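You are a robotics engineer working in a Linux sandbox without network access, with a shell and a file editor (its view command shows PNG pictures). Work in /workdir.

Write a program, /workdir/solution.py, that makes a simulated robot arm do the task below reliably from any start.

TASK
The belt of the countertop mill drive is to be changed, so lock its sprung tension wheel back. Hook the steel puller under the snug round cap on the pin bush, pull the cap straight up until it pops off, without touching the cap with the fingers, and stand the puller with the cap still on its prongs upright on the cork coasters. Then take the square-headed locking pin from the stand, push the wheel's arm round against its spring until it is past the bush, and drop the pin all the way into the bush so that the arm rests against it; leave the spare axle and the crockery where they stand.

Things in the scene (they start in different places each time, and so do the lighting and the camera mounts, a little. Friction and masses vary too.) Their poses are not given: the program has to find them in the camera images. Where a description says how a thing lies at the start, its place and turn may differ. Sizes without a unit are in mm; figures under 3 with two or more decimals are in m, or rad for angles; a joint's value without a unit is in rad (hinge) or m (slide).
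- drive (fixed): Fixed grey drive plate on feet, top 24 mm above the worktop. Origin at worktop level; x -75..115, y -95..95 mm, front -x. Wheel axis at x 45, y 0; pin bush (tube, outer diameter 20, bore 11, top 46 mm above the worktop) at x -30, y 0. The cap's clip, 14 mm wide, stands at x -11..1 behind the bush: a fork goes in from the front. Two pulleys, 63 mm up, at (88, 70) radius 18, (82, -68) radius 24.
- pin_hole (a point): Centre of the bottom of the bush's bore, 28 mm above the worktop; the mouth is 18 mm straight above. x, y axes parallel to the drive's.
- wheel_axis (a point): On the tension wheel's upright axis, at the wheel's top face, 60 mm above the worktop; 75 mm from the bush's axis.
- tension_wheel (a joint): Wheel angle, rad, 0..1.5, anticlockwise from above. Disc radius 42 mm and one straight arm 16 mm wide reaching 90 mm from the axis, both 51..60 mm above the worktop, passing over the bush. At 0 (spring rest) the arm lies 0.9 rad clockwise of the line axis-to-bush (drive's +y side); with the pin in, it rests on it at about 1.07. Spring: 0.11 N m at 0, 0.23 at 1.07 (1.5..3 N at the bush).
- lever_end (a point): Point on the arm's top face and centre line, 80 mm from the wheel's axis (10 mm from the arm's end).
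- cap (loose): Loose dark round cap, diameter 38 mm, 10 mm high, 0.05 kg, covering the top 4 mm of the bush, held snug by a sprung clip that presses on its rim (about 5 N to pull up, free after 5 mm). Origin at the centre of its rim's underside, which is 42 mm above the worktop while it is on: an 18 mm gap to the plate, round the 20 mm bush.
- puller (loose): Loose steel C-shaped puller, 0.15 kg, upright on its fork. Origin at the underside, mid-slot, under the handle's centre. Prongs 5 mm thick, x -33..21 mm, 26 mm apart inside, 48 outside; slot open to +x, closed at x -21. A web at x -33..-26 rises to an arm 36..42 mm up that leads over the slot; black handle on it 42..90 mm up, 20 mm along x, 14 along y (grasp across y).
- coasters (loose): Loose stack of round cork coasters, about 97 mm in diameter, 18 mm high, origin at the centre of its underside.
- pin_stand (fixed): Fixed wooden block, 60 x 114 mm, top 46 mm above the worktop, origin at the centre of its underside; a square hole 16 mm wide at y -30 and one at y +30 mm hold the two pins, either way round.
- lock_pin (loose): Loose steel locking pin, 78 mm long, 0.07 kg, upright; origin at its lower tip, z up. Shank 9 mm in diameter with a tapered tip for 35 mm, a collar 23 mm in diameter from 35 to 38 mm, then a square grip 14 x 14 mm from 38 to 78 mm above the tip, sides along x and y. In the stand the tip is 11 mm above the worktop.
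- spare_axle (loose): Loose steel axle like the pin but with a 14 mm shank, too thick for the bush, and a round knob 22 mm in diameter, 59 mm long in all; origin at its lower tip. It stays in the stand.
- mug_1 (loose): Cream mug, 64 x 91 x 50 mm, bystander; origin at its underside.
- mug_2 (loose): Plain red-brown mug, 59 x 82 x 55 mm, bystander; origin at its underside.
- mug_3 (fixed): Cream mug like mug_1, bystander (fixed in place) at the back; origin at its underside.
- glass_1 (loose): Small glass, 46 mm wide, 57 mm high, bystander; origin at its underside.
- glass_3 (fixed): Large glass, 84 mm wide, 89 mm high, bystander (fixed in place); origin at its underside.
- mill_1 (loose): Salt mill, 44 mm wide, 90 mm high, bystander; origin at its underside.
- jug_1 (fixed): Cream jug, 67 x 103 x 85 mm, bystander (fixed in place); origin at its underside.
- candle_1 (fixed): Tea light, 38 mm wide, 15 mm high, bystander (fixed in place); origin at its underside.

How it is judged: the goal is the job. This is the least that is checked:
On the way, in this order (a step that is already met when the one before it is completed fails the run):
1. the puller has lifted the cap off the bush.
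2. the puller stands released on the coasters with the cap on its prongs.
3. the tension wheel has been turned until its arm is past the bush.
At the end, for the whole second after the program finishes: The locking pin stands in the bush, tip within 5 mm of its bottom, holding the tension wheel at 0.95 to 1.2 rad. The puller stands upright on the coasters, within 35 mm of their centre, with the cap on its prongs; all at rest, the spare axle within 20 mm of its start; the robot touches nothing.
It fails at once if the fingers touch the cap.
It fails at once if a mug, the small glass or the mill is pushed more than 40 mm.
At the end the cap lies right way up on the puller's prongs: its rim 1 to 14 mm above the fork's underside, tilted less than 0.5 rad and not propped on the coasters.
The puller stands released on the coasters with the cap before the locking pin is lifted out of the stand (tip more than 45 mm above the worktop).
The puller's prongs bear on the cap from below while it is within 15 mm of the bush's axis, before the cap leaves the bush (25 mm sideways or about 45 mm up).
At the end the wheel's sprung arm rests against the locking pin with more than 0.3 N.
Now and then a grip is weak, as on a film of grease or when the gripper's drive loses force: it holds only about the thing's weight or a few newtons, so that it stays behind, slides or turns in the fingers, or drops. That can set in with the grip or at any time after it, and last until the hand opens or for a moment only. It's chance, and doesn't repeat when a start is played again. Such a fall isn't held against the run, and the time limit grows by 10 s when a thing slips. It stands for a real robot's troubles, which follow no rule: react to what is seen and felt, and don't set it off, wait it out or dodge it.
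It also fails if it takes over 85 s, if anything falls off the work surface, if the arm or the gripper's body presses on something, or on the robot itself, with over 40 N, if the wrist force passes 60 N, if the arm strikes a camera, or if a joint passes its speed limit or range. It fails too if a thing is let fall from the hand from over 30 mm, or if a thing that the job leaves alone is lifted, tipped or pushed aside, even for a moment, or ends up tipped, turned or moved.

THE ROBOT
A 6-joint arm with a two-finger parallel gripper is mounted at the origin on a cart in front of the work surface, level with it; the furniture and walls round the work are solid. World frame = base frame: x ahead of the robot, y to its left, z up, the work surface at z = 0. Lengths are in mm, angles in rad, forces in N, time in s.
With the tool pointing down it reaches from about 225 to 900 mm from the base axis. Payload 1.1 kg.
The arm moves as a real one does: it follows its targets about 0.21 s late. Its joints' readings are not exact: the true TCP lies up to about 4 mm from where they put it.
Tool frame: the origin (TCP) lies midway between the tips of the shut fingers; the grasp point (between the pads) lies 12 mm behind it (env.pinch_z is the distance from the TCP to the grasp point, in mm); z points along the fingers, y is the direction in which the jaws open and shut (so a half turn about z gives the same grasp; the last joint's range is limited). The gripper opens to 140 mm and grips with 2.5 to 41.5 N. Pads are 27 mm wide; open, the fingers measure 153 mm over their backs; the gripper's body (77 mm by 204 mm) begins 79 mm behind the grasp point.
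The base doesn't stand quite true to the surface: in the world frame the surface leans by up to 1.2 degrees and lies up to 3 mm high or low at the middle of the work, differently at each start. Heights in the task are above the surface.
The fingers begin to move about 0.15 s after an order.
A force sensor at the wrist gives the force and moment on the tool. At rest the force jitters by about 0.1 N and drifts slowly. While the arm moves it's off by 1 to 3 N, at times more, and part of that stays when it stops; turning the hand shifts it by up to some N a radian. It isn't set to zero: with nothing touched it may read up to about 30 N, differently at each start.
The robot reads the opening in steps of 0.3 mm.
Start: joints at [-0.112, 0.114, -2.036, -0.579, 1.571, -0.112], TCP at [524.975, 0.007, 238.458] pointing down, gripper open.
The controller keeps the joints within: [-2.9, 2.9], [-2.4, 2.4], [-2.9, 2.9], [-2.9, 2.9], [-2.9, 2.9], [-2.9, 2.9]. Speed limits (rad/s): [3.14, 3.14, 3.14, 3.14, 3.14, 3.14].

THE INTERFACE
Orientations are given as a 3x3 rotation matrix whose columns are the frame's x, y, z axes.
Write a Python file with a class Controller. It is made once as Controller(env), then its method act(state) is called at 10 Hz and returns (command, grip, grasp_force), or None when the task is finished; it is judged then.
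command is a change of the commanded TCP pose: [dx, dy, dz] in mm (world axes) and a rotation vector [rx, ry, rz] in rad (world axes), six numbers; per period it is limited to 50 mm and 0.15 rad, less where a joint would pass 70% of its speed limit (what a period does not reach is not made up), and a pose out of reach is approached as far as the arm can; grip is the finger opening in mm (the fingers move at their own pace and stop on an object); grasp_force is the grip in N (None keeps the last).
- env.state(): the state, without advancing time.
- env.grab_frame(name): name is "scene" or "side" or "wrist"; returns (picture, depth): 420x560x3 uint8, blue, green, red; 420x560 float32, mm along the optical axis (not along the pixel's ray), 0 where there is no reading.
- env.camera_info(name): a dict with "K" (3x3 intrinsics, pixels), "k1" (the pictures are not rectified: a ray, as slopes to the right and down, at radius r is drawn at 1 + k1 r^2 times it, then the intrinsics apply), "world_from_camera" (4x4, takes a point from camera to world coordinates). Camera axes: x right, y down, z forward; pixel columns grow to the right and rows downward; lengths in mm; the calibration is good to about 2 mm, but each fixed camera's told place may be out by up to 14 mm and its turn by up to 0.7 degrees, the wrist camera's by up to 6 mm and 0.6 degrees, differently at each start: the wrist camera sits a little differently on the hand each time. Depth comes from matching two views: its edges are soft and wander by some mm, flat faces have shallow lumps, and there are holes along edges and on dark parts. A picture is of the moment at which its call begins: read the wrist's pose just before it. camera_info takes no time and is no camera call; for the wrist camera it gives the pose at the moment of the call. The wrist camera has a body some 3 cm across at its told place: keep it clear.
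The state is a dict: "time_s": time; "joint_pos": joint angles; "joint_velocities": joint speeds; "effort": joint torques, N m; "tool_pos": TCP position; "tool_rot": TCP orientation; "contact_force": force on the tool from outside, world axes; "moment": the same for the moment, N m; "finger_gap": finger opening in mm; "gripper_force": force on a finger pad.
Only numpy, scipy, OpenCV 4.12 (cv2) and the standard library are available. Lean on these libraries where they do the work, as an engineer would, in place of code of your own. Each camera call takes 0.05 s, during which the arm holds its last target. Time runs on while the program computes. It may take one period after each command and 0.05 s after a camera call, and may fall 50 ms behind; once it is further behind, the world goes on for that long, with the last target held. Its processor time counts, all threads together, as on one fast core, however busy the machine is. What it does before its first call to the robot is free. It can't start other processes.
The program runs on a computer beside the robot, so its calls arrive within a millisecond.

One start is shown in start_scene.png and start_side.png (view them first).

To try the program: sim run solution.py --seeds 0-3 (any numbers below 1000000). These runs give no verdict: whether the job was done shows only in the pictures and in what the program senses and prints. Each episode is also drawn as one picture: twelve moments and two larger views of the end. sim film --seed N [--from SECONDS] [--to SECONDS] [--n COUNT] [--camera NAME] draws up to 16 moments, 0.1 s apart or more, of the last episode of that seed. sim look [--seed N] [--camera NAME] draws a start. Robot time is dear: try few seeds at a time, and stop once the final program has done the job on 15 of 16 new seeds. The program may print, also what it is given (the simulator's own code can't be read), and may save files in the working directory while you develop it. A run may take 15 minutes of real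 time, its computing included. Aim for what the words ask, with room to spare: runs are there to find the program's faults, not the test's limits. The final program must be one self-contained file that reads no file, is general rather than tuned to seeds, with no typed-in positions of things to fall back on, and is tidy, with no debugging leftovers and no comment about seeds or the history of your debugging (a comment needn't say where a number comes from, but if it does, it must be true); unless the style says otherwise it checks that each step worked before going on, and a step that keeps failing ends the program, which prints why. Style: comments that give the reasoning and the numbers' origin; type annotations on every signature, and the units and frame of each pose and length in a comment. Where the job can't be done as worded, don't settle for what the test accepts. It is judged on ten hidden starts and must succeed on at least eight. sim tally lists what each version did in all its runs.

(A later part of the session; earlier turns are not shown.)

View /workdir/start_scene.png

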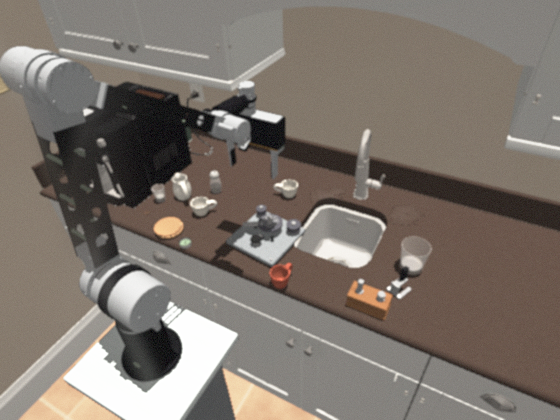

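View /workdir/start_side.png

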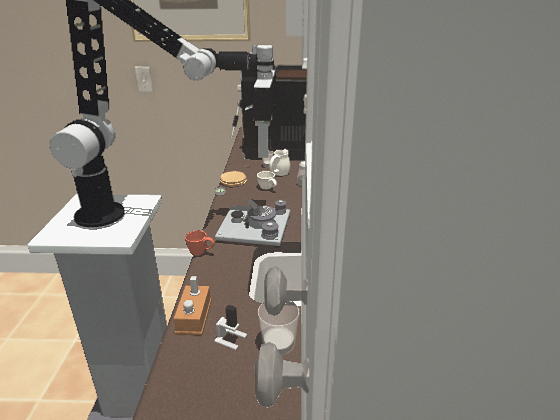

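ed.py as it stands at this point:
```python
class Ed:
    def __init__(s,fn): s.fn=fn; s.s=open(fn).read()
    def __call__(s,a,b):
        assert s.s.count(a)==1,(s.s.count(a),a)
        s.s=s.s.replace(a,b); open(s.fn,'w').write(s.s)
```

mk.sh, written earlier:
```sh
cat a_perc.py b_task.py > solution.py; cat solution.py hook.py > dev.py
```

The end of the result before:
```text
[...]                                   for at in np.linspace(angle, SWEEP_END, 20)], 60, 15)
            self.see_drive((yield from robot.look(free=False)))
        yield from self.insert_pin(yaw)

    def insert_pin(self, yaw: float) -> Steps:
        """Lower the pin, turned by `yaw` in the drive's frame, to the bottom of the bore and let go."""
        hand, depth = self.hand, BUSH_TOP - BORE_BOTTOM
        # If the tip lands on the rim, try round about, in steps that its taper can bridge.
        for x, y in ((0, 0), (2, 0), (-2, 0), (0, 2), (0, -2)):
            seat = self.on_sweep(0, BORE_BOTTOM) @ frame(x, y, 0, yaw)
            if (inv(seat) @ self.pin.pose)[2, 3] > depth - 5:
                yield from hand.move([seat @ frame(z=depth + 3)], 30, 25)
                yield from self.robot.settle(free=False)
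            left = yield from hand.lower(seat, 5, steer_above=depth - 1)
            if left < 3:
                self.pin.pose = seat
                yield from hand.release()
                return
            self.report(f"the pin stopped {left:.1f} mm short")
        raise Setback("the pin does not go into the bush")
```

```bash
cd /workdir; python3 - <<'E'
from ed import Ed
r=Ed('b_task.py');a=Ed('a_perc.py')
a('''        """Fit the three likeliest guesses and return the best pose, or None if none matches."""
        ranked = sorted(guesses, key=lambda guess: -self.match(shape, guess))
        poses = [self.fit(shape, guess, doubt) for guess in ranked[:3]]
''','''        """Fit the first guess and the three likeliest others; the best pose, or None if none matches."""
        others = sorted(guesses[1:], key=lambda guess: -self.match(shape, guess))
        poses = [self.fit(shape, guess, doubt) for guess in (*guesses[:1], *others[:3])]
''')
r("""        if not (self.swept and self.hand.load and self.robot.gap > 17.5 and pin[2, 3] > BUSH_TOP):  # the grip is 14 thick
""","""        prised = self.hand.load is not None and self.robot.gap > 17.5  # the grip is 14 mm thick
        if not (prised and self.swept and pin[2, 3] > BUSH_TOP):
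""")
r("""            self.swept = False
            yield from hand.carry(self.on_sweep(angle, 76) @ aim)
""","""            self.swept = False
            yield from hand.carry(self.on_sweep(angle, 76) @ aim)  # tip 16 mm over the arm
""")
r("""        if angle is None:
            yaws""","""        if angle is None:
            # Turn the pin so that the hand has room at both ends of the push; if it has, to face the wheel.
            yaws""")
r("        if abs(angle) > 0.06:\n","        if abs(angle) > 0.06:  # not yet over the bore, whose radius is 0.07 rad of the way\n")
r("""        seat, depth = (self.pin_seat, 35) if in_stand else (self.on_sweep(0, BORE_BOTTOM), 18)
""","""        seat = self.pin_seat if in_stand else self.on_sweep(0, BORE_BOTTOM)
        depth = STAND_TOP - PIN_SEAT[2, 3] if in_stand else BUSH_TOP - BORE_BOTTOM
""")
E
sh mk.sh; awk 'length>110{print FNR": "$0}' solution.py; sim run solution.py --seeds 100-107 | grep -v ' at \[\|drawn'
```

```text
seed 100: ran (46.57 s, 0.82 s of it while the program computed)
  peaks (forces smoothed over 0.04 s; joint_speed as a share of its limit): {'wrist_N': 10.59, 'joint_speed': 0.5}
  printed:
     17.9 s  the cap is off
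     26.2 s  the puller stands with the cap 5 mm from the coasters' centre
     45.1 s  pin in the bush, -0.6 mm over its bottom; wheel at 1.01 rad
     45.1 s  done
seed 101: ran (46.35 s, 0.75 s of it while the program computed)
  peaks (forces smoothed over 0.04 s; joint_speed as a share of its limit): {'wrist_N': 13.36, 'joint_speed': 0.33}
  printed:
     18.4 s  the cap is off
     27.6 s  the puller stands with the cap 4 mm from the coasters' centre
     44.9 s  pin in the bush, -0.4 mm over its bottom; wheel at 1.01 rad
     44.9 s  done
seed 102: ran (46.93 s, 0.72 s of it while the program computed)
  peaks (forces smoothed over 0.04 s; joint_speed as a share of its limit): {'wrist_N': 14.93, 'joint_speed': 0.43}
  printed:
     17.1 s  the cap is off
     27.4 s  the puller stands with the cap 5 mm from the coasters' centre
     45.5 s  pin in the bush, -0.6 mm over its bottom; wheel at 1.03 rad
     45.5 s  done
seed 103: ran (47.57 s, 0.77 s of it while the program computed)
  peaks (forces smoothed over 0.04 s; joint_speed as a share of its limit): {'wrist_N': 11.23, 'joint_speed': 0.38}
  printed:
     18.8 s  the cap is off
     27.9 s  the puller stands with the cap 5 mm from the coasters' centre
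     37.2 s  setback: the pin has moved in the fingers
     46.1 s  pin in the bush, -0.3 mm over its bottom; wheel at 1.01 rad
     46.1 s  done
seed 104: ran (48.34 s, 0.69 s of it while the program computed)
  peaks (forces smoothed over 0.04 s; joint_speed as a share of its limit): {'wrist_N': 15.47, 'joint_speed': 0.45}
  printed:
     17.4 s  the cap is off
     27.4 s  the puller stands with the cap 5 mm from the coasters' centre
     46.9 s  pin in the bush, -1.1 mm over its bottom; wheel at 1.01 rad
     46.9 s  done
seed 105: ran (50.21 s, 0.76 s of it while the program computed)
  peaks (forces smoothed over 0.04 s; joint_speed as a share of its limit): {'wrist_N': 8.66, 'joint_speed': 0.38}
  printed:
     21.1 s  the cap is off
     29.0 s  the puller stands with the cap 6 mm from the coasters' centre
     48.7 s  pin in the bush, -0.9 mm over its bottom; wheel at 1.01 rad
     48.7 s  done
seed 106: ran (44.53 s, 0.73 s of it while the program computed)
  peaks (forces smoothed over 0.04 s; joint_speed as a share of its limit): {'wrist_N': 9.16, 'joint_speed': 0.5}
  printed:
     16.6 s  the cap is off
     25.8 s  the puller stands with the cap 5 mm from the coasters' centre
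     43.1 s  pin in the bush, -0.4 mm over its bottom; wheel at 1.01 rad
     43.1 s  done
seed 107: ran (50.92 s, 0.82 s of it while the program computed)
  peaks (forces smoothed over 0.04 s; joint_speed as a share of its limit): {'wrist_N': 16.92, 'joint_speed': 0.44}
  printed:
     16.7 s  the cap is off
     24.4 s  the puller stands with the cap 5 mm from the coasters' centre
     28.3 s  setback: the grip on the pin has weakened
     49.5 s  pin in the bush, -0.5 mm over its bottom; wheel at 1.03 rad
     49.5 s  done
8 run
```

```bash
cd /workdir; sim run solution.py --seeds 108-115 | grep -v ' at \[\|drawn'; python3 - <<'E'
import cv2,numpy as np,glob,os
ims=[]
for s in range(100,116):
    f=max(glob.glob(f'pics/film_*_{s}.png'),key=os.path.getmtime);im=cv2.imread(f)
    o=np.hstack([im[700:1000,150:450],im[815:1115,700:1000]]);cv2.putText(o,str(s),(5,25),0,.8,(0,255,0),2);ims.append(o)
ims+=[0*ims[0]]*2
cv2.imwrite('m.png',np.vstack([np.hstack(ims[i:i+3]) for i in range(0,18,3)]))
E
sim film --seed 103 --from 36.2 --to 38.4 --n 8 --camera wrist; cp $(ls -t pics/part* | head -1) m3.png; sim tally
```

View /workdir/m.png

View /workdir/m3.png

```text
seed 108: ran (53.18 s, 0.98 s of it while the program computed)
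  peaks (forces smoothed over 0.04 s; joint_speed as a share of its limit): {'wrist_N': 9.74, 'joint_speed': 0.35}
  printed:
     17.0 s  the cap is off
     27.1 s  the puller stands with the cap 5 mm from the coasters' centre
     31.0 s  setback: the grip on the pin has weakened
     51.7 s  pin in the bush, -0.9 mm over its bottom; wheel at 1.02 rad
     51.7 s  done
seed 109: ran (50.91 s, 0.86 s of it while the program computed)
  peaks (forces smoothed over 0.04 s; joint_speed as a share of its limit): {'wrist_N': 15.94, 'joint_speed': 0.48}
  printed:
     17.0 s  the cap is off
     26.6 s  the puller stands with the cap 5 mm from the coasters' centre
     31.7 s  setback: the grip on the pin has weakened
     49.4 s  pin in the bush, -0.2 mm over its bottom; wheel at 1.01 rad
     49.4 s  done
seed 110: ran (45.72 s, 0.82 s of it while the program computed)
  peaks (forces smoothed over 0.04 s; joint_speed as a share of its limit): {'wrist_N': 12.06, 'joint_speed': 0.33}
  printed:
     16.6 s  the cap is off
     25.0 s  the puller stands with the cap 5 mm from the coasters' centre
     44.3 s  pin in the bush, -0.5 mm over its bottom; wheel at 1.01 rad
     44.3 s  done
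seed 111: ran (45.08 s, 0.72 s of it while the program computed)
  peaks (forces smoothed over 0.04 s; joint_speed as a share of its limit): {'wrist_N': 8.96, 'joint_speed': 0.32}
  printed:
     11.3 s  setback: the puller has moved in the fingers
     17.7 s  the cap is off
     25.4 s  the puller stands with the cap 5 mm from the coasters' centre
     43.6 s  pin in the bush, -0.6 mm over its bottom; wheel at 1.01 rad
     43.6 s  done
seed 112: ran (46.32 s, 0.67 s of it while the program computed)
  peaks (forces smoothed over 0.04 s; joint_speed as a share of its limit): {'wrist_N': 14.73, 'joint_speed': 0.46}
  printed:
     16.3 s  the cap is off
     26.4 s  the puller stands with the cap 4 mm from the coasters' centre
     44.9 s  pin in the bush, -0.6 mm over its bottom; wheel at 1.00 rad
     44.9 s  done
seed 113: ran (62.78 s, 1.08 s of it while the program computed)
  peaks (forces smoothed over 0.04 s; joint_speed as a share of its limit): {'wrist_N': 15.29, 'joint_speed': 0.41}
  printed:
     11.3 s  setback: the grip on the puller has weakened
     20.7 s  setback: the grip on the puller has weakened
     34.3 s  the cap is off
     44.1 s  the puller stands with the cap 6 mm from the coasters' centre
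     61.3 s  pin in the bush, -0.5 mm over its bottom; wheel at 1.01 rad
     61.3 s  done
seed 114: stopped at 6.44 s: the arm or the gripper's body pressed on something with over 40 N (gripper body/arm wrist3 on coffee_machine_c14) (6.44 s, 0.33 s of it while the program computed)
  peaks (forces smoothed over 0.04 s; joint_speed as a share of its limit): {'wrist_N': 48.46, 'joint_speed': 0.68}
  printed:
seed 115: ran (44.39 s, 0.74 s of it while the program computed)
  peaks (forces smoothed over 0.04 s; joint_speed as a share of its limit): {'wrist_N': 12.3, 'joint_speed': 0.39}
  printed:
     17.8 s  the cap is off
     25.6 s  the puller stands with the cap 5 mm from the coasters' centre
     42.9 s  pin in the bush, -0.7 mm over its bottom; wheel at 1.00 rad
     42.9 s  done
8 run
picture: /workdir/pics/part_10_103.png
versions 1-8: 23 runs
version 9, devf.py: 1 runs, on seeds 10; peak wrist force 8 N, highest fall 17 mm, largest shift of a thing to be left alone 0 mm
version 10, devf.py: 1 runs, on seeds 11; peak wrist force 15 N, highest fall 1 mm, largest shift of a thing to be left alone 0 mm
version 11, devf.py: 1 runs, on seeds 12; peak wrist force 8 N, highest fall 30 mm, largest shift of a thing to be left alone 0 mm
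version 12, devf.py: 1 runs, on seeds 10; peak wrist force 2 N, highest fall 625 mm, largest shift of a thing to be left alone 0 mm
version 13, devf.py: 1 runs, on seeds 13; peak wrist force 60 N, highest fall 8 mm, largest shift of a thing to be left alone 0 mm
version 14, devf.py: 1 runs, on seeds 14; peak wrist force 10 N, highest fall 19 mm, largest shift of a thing to be left alone 0 mm
version 15, devf.py: 1 runs, on seeds 10; peak wrist force 11 N, highest fall 0 mm, largest shift of a thing to be left alone 0 mm
version 16, devf.py: 1 runs, on seeds 13; peak wrist force 7 N, highest fall 10 mm, largest shift of a thing to be left alone 0 mm
version 17, devf.py: 1 runs, on seeds 15; peak wrist force 9 N, highest fall 0 mm, largest shift of a thing to be left alone 0 mm
version 18, devf.py: 1 runs, on seeds 13; peak wrist force 10 N, highest fall 24 mm, largest shift of a thing to be left alone 0 mm
version 19, devf.py: 1 runs, on seeds 17; peak wrist force 7 N, highest fall 29 mm, largest shift of a thing to be left alone 0 mm
version 20, solution.py as it stands: 16 runs, on seeds 100-115; peak wrist force 48 N, highest fall 1 mm, largest shift of a thing to be left alone 1 mm
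```

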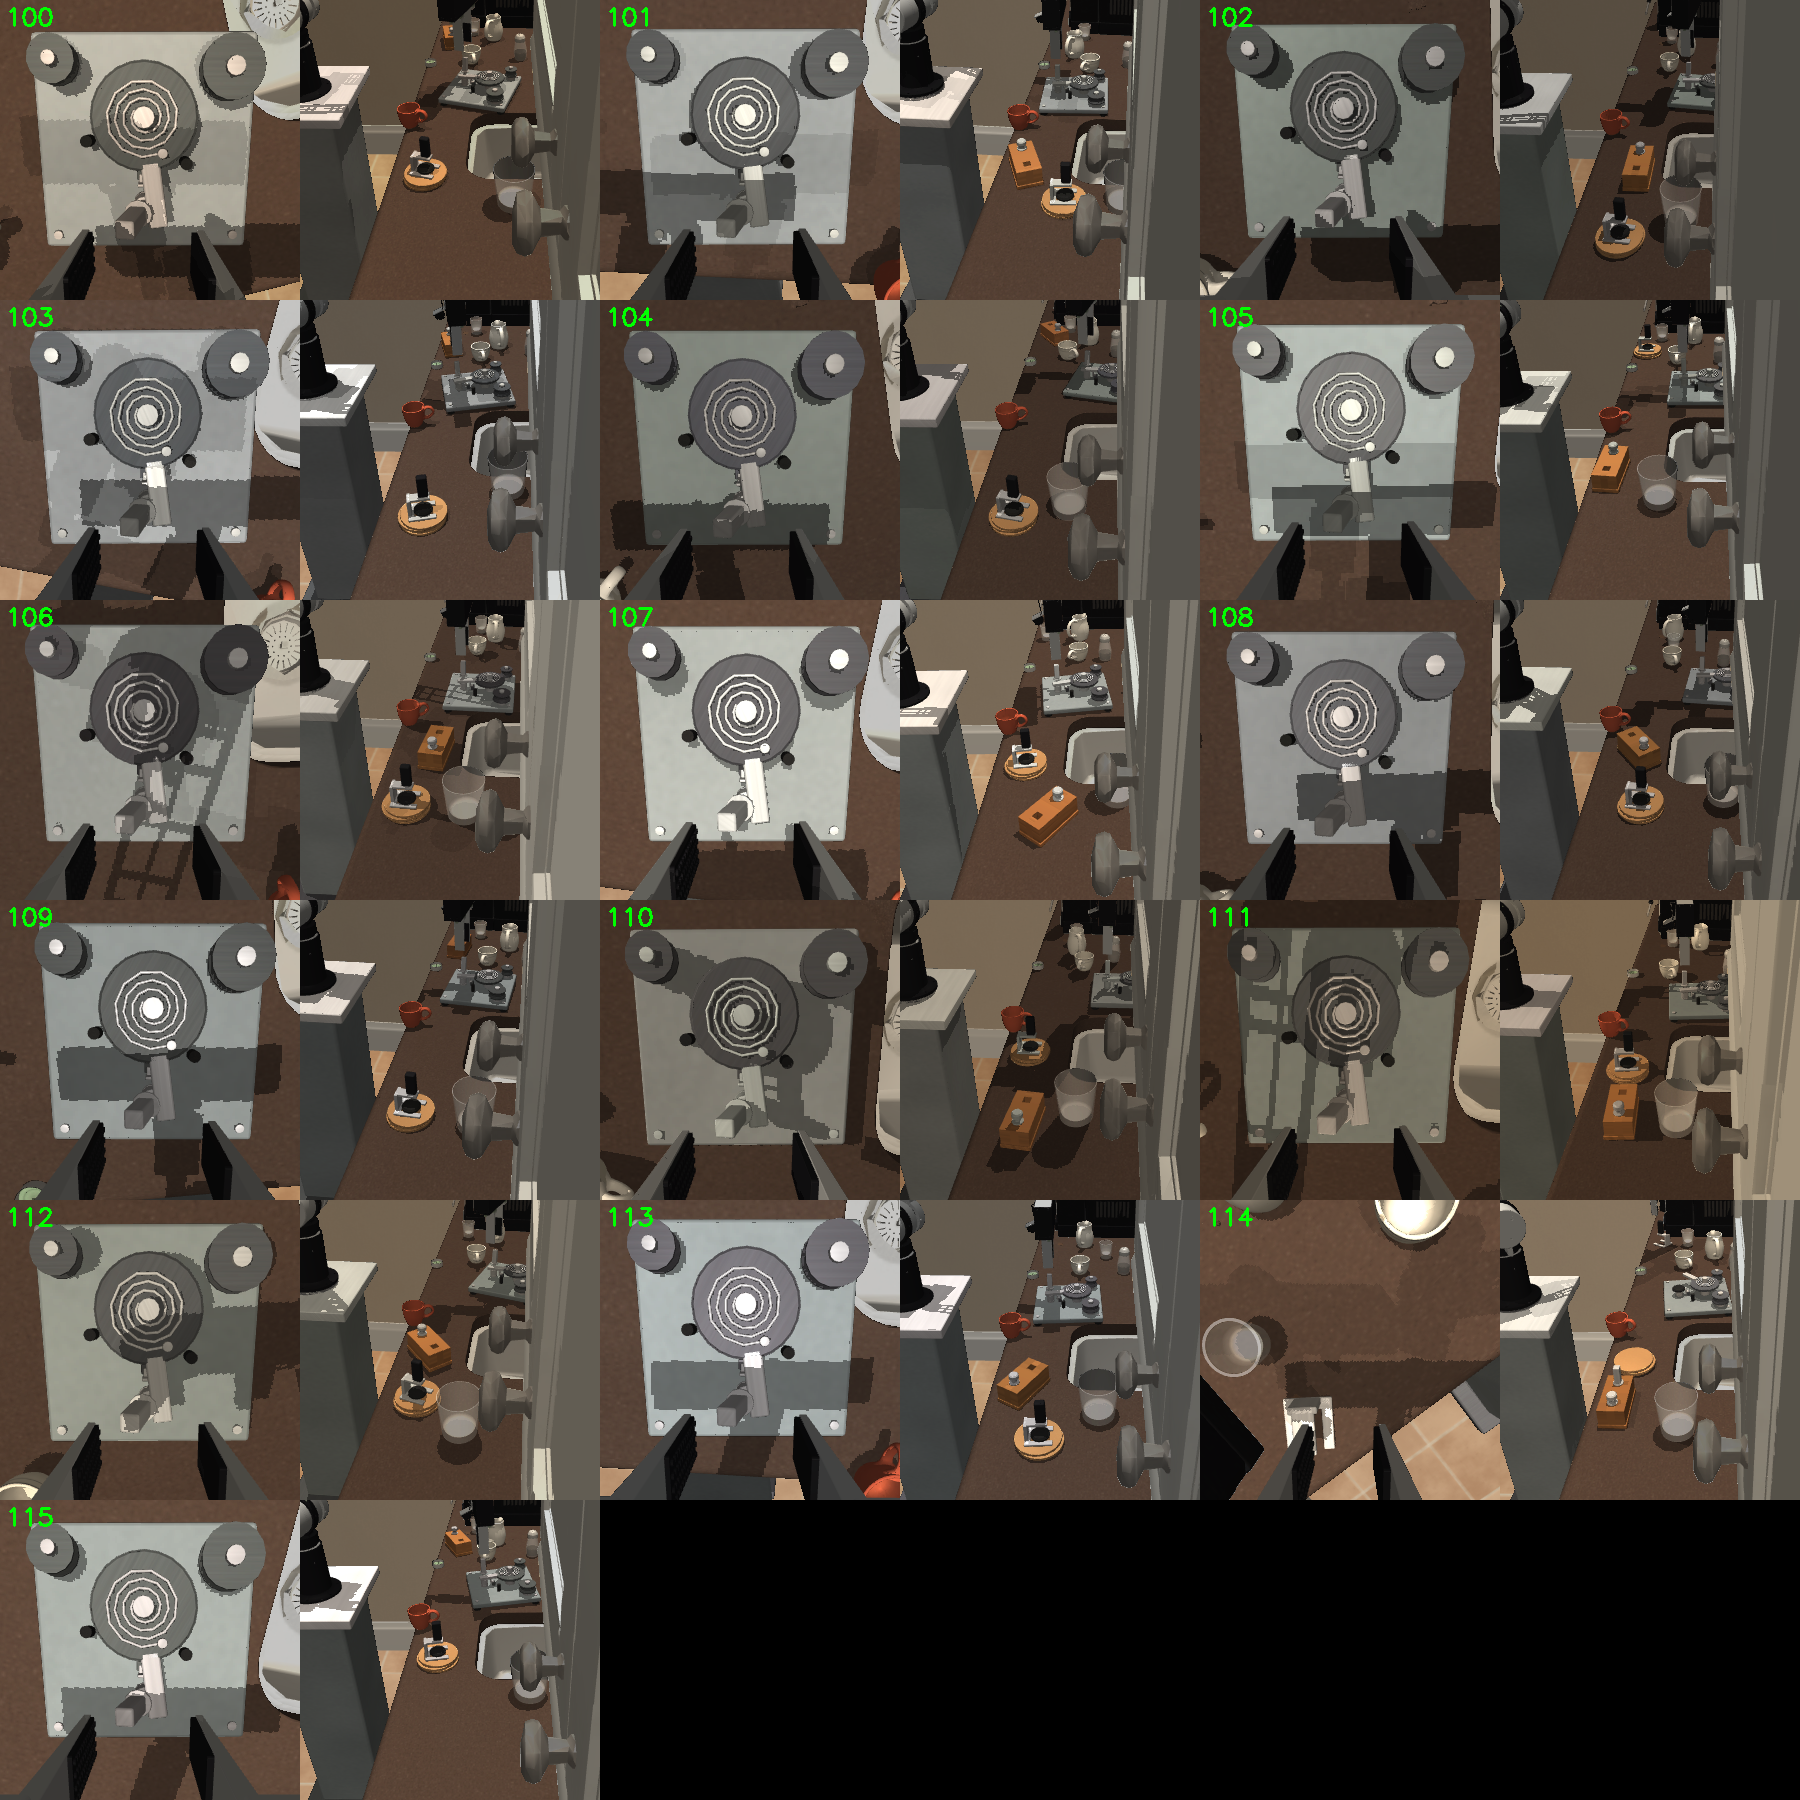

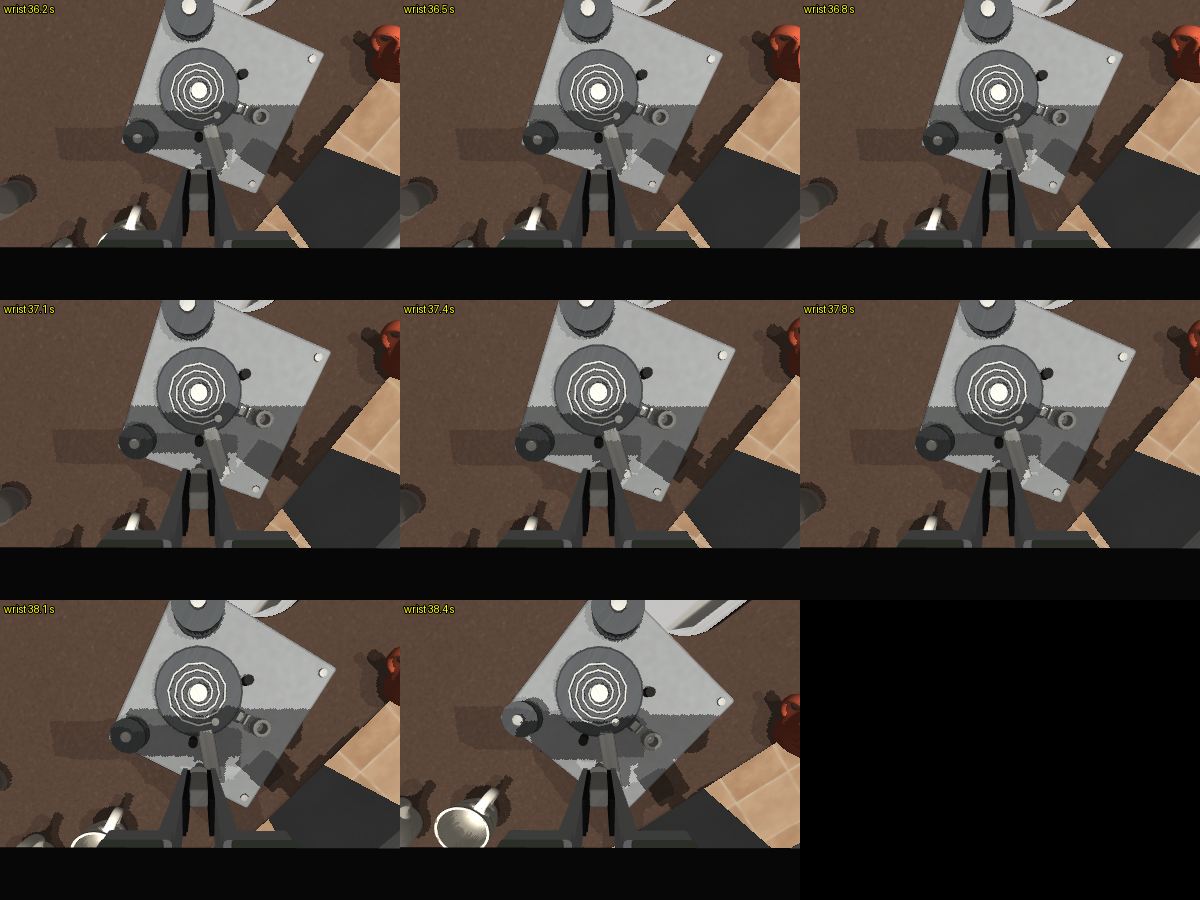

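```bash
cd /workdir; sim film --seed 114 --from 5.5 --to 6.4 --n 4 --camera scene; cp $(ls -t pics/part* | head -1) m.png; sim film --seed 114 --from 5.5 --to 6.4 --n 4 --camera wrist; cp $(ls -t pics/part* | head -1) m3.png; python3 -c "
import cv2,numpy as np
cv2.imwrite('m.png',np.vstack([cv2.imread('m.png'),cv2.imread('m3.png')]))"; sim tally | tail -1; grep -n -i 'seed\|pickle\|open(\|debug\|TODO' solution.py; grep -n '^import\|^from' solution.py; wc -l solution.py
```

View /workdir/m.png

```text
picture: /workdir/pics/part_11_114.png
picture: /workdir/pics/part_12_114.png
version 20, solution.py as it stands: 16 runs, on seeds 100-115; peak wrist force 48 N, highest fall 1 mm, largest shift of a thing to be left alone 1 mm
11:from __future__ import annotations
13:from collections.abc import Callable, Generator, Sequence
14:from dataclasses import dataclass
15:from itertools import product
16:from typing import Any
18:import cv2
19:import numpy as np
20:from scipy import ndimage, optimize
21:from scipy.spatial.transform import Rotation
1423 solution.py
```

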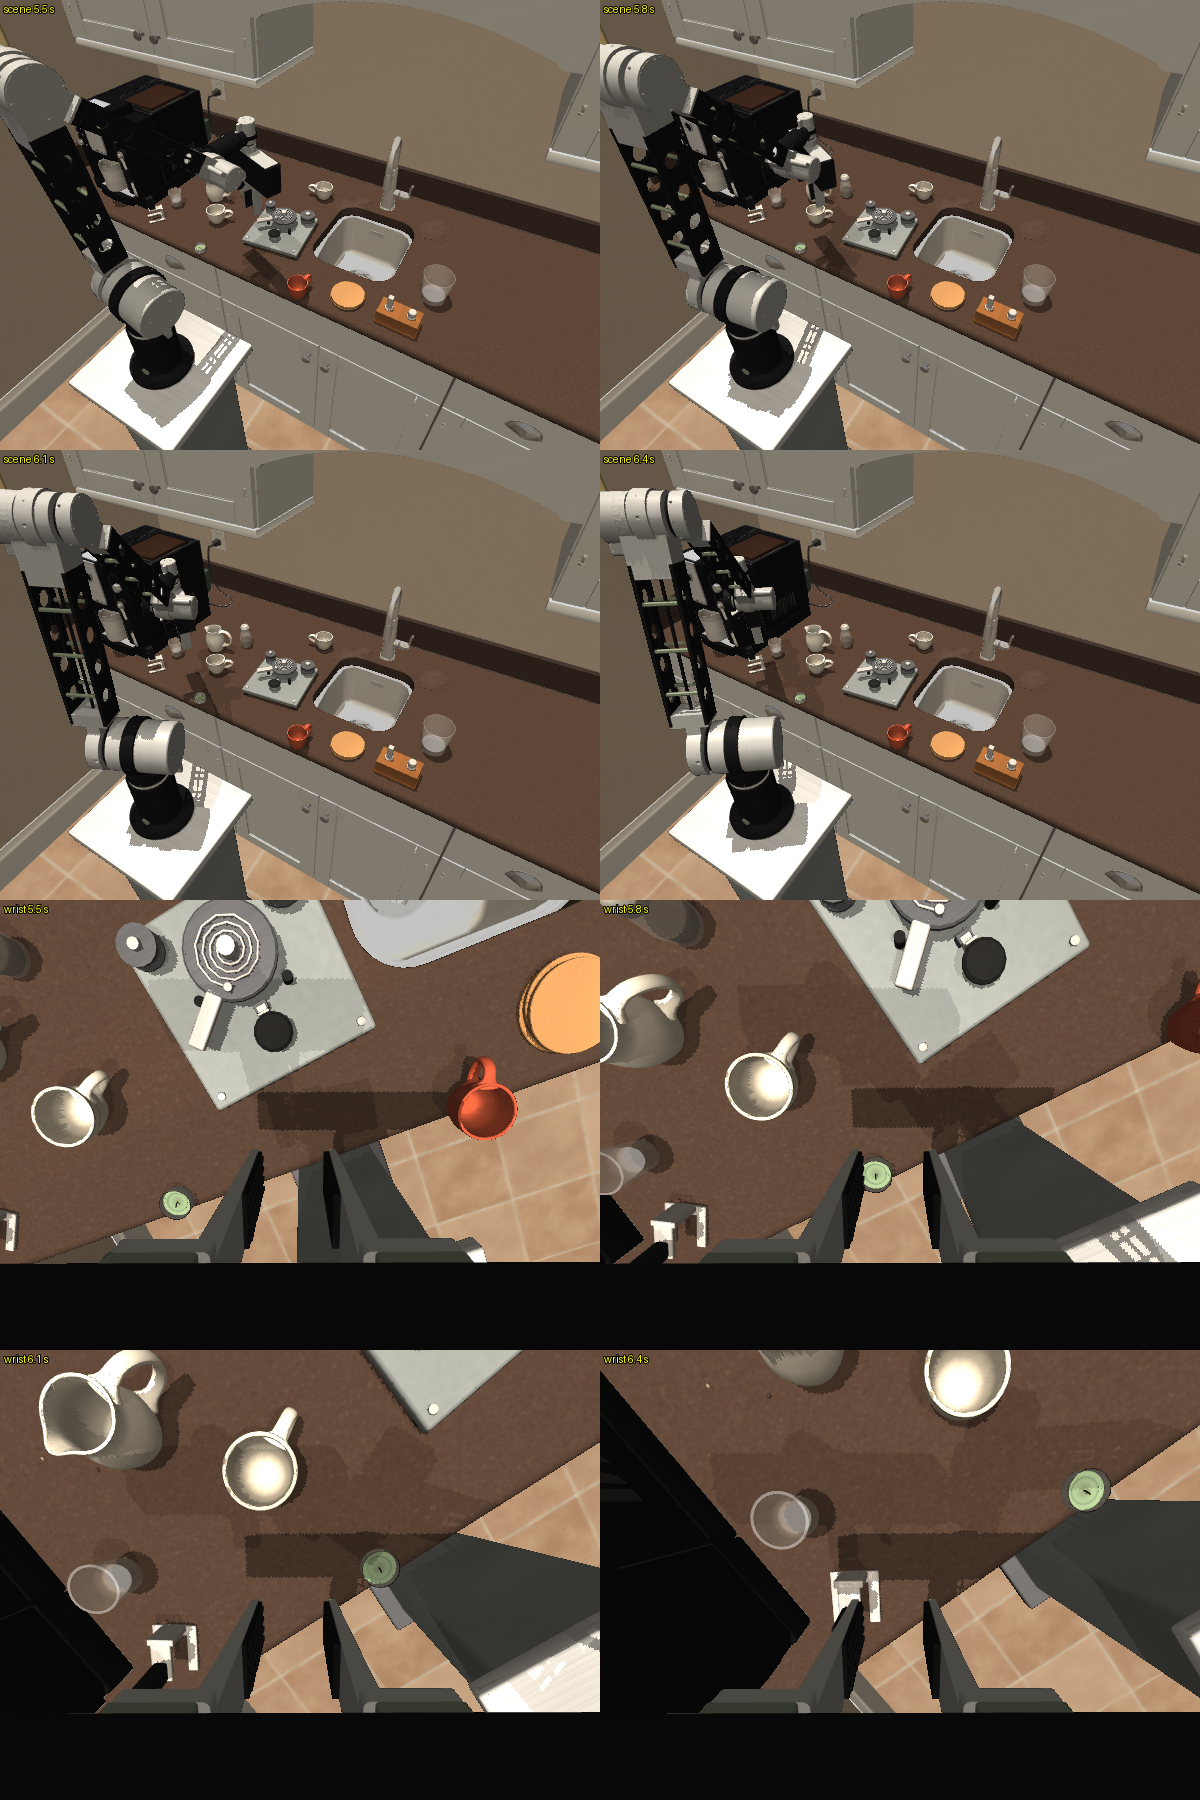

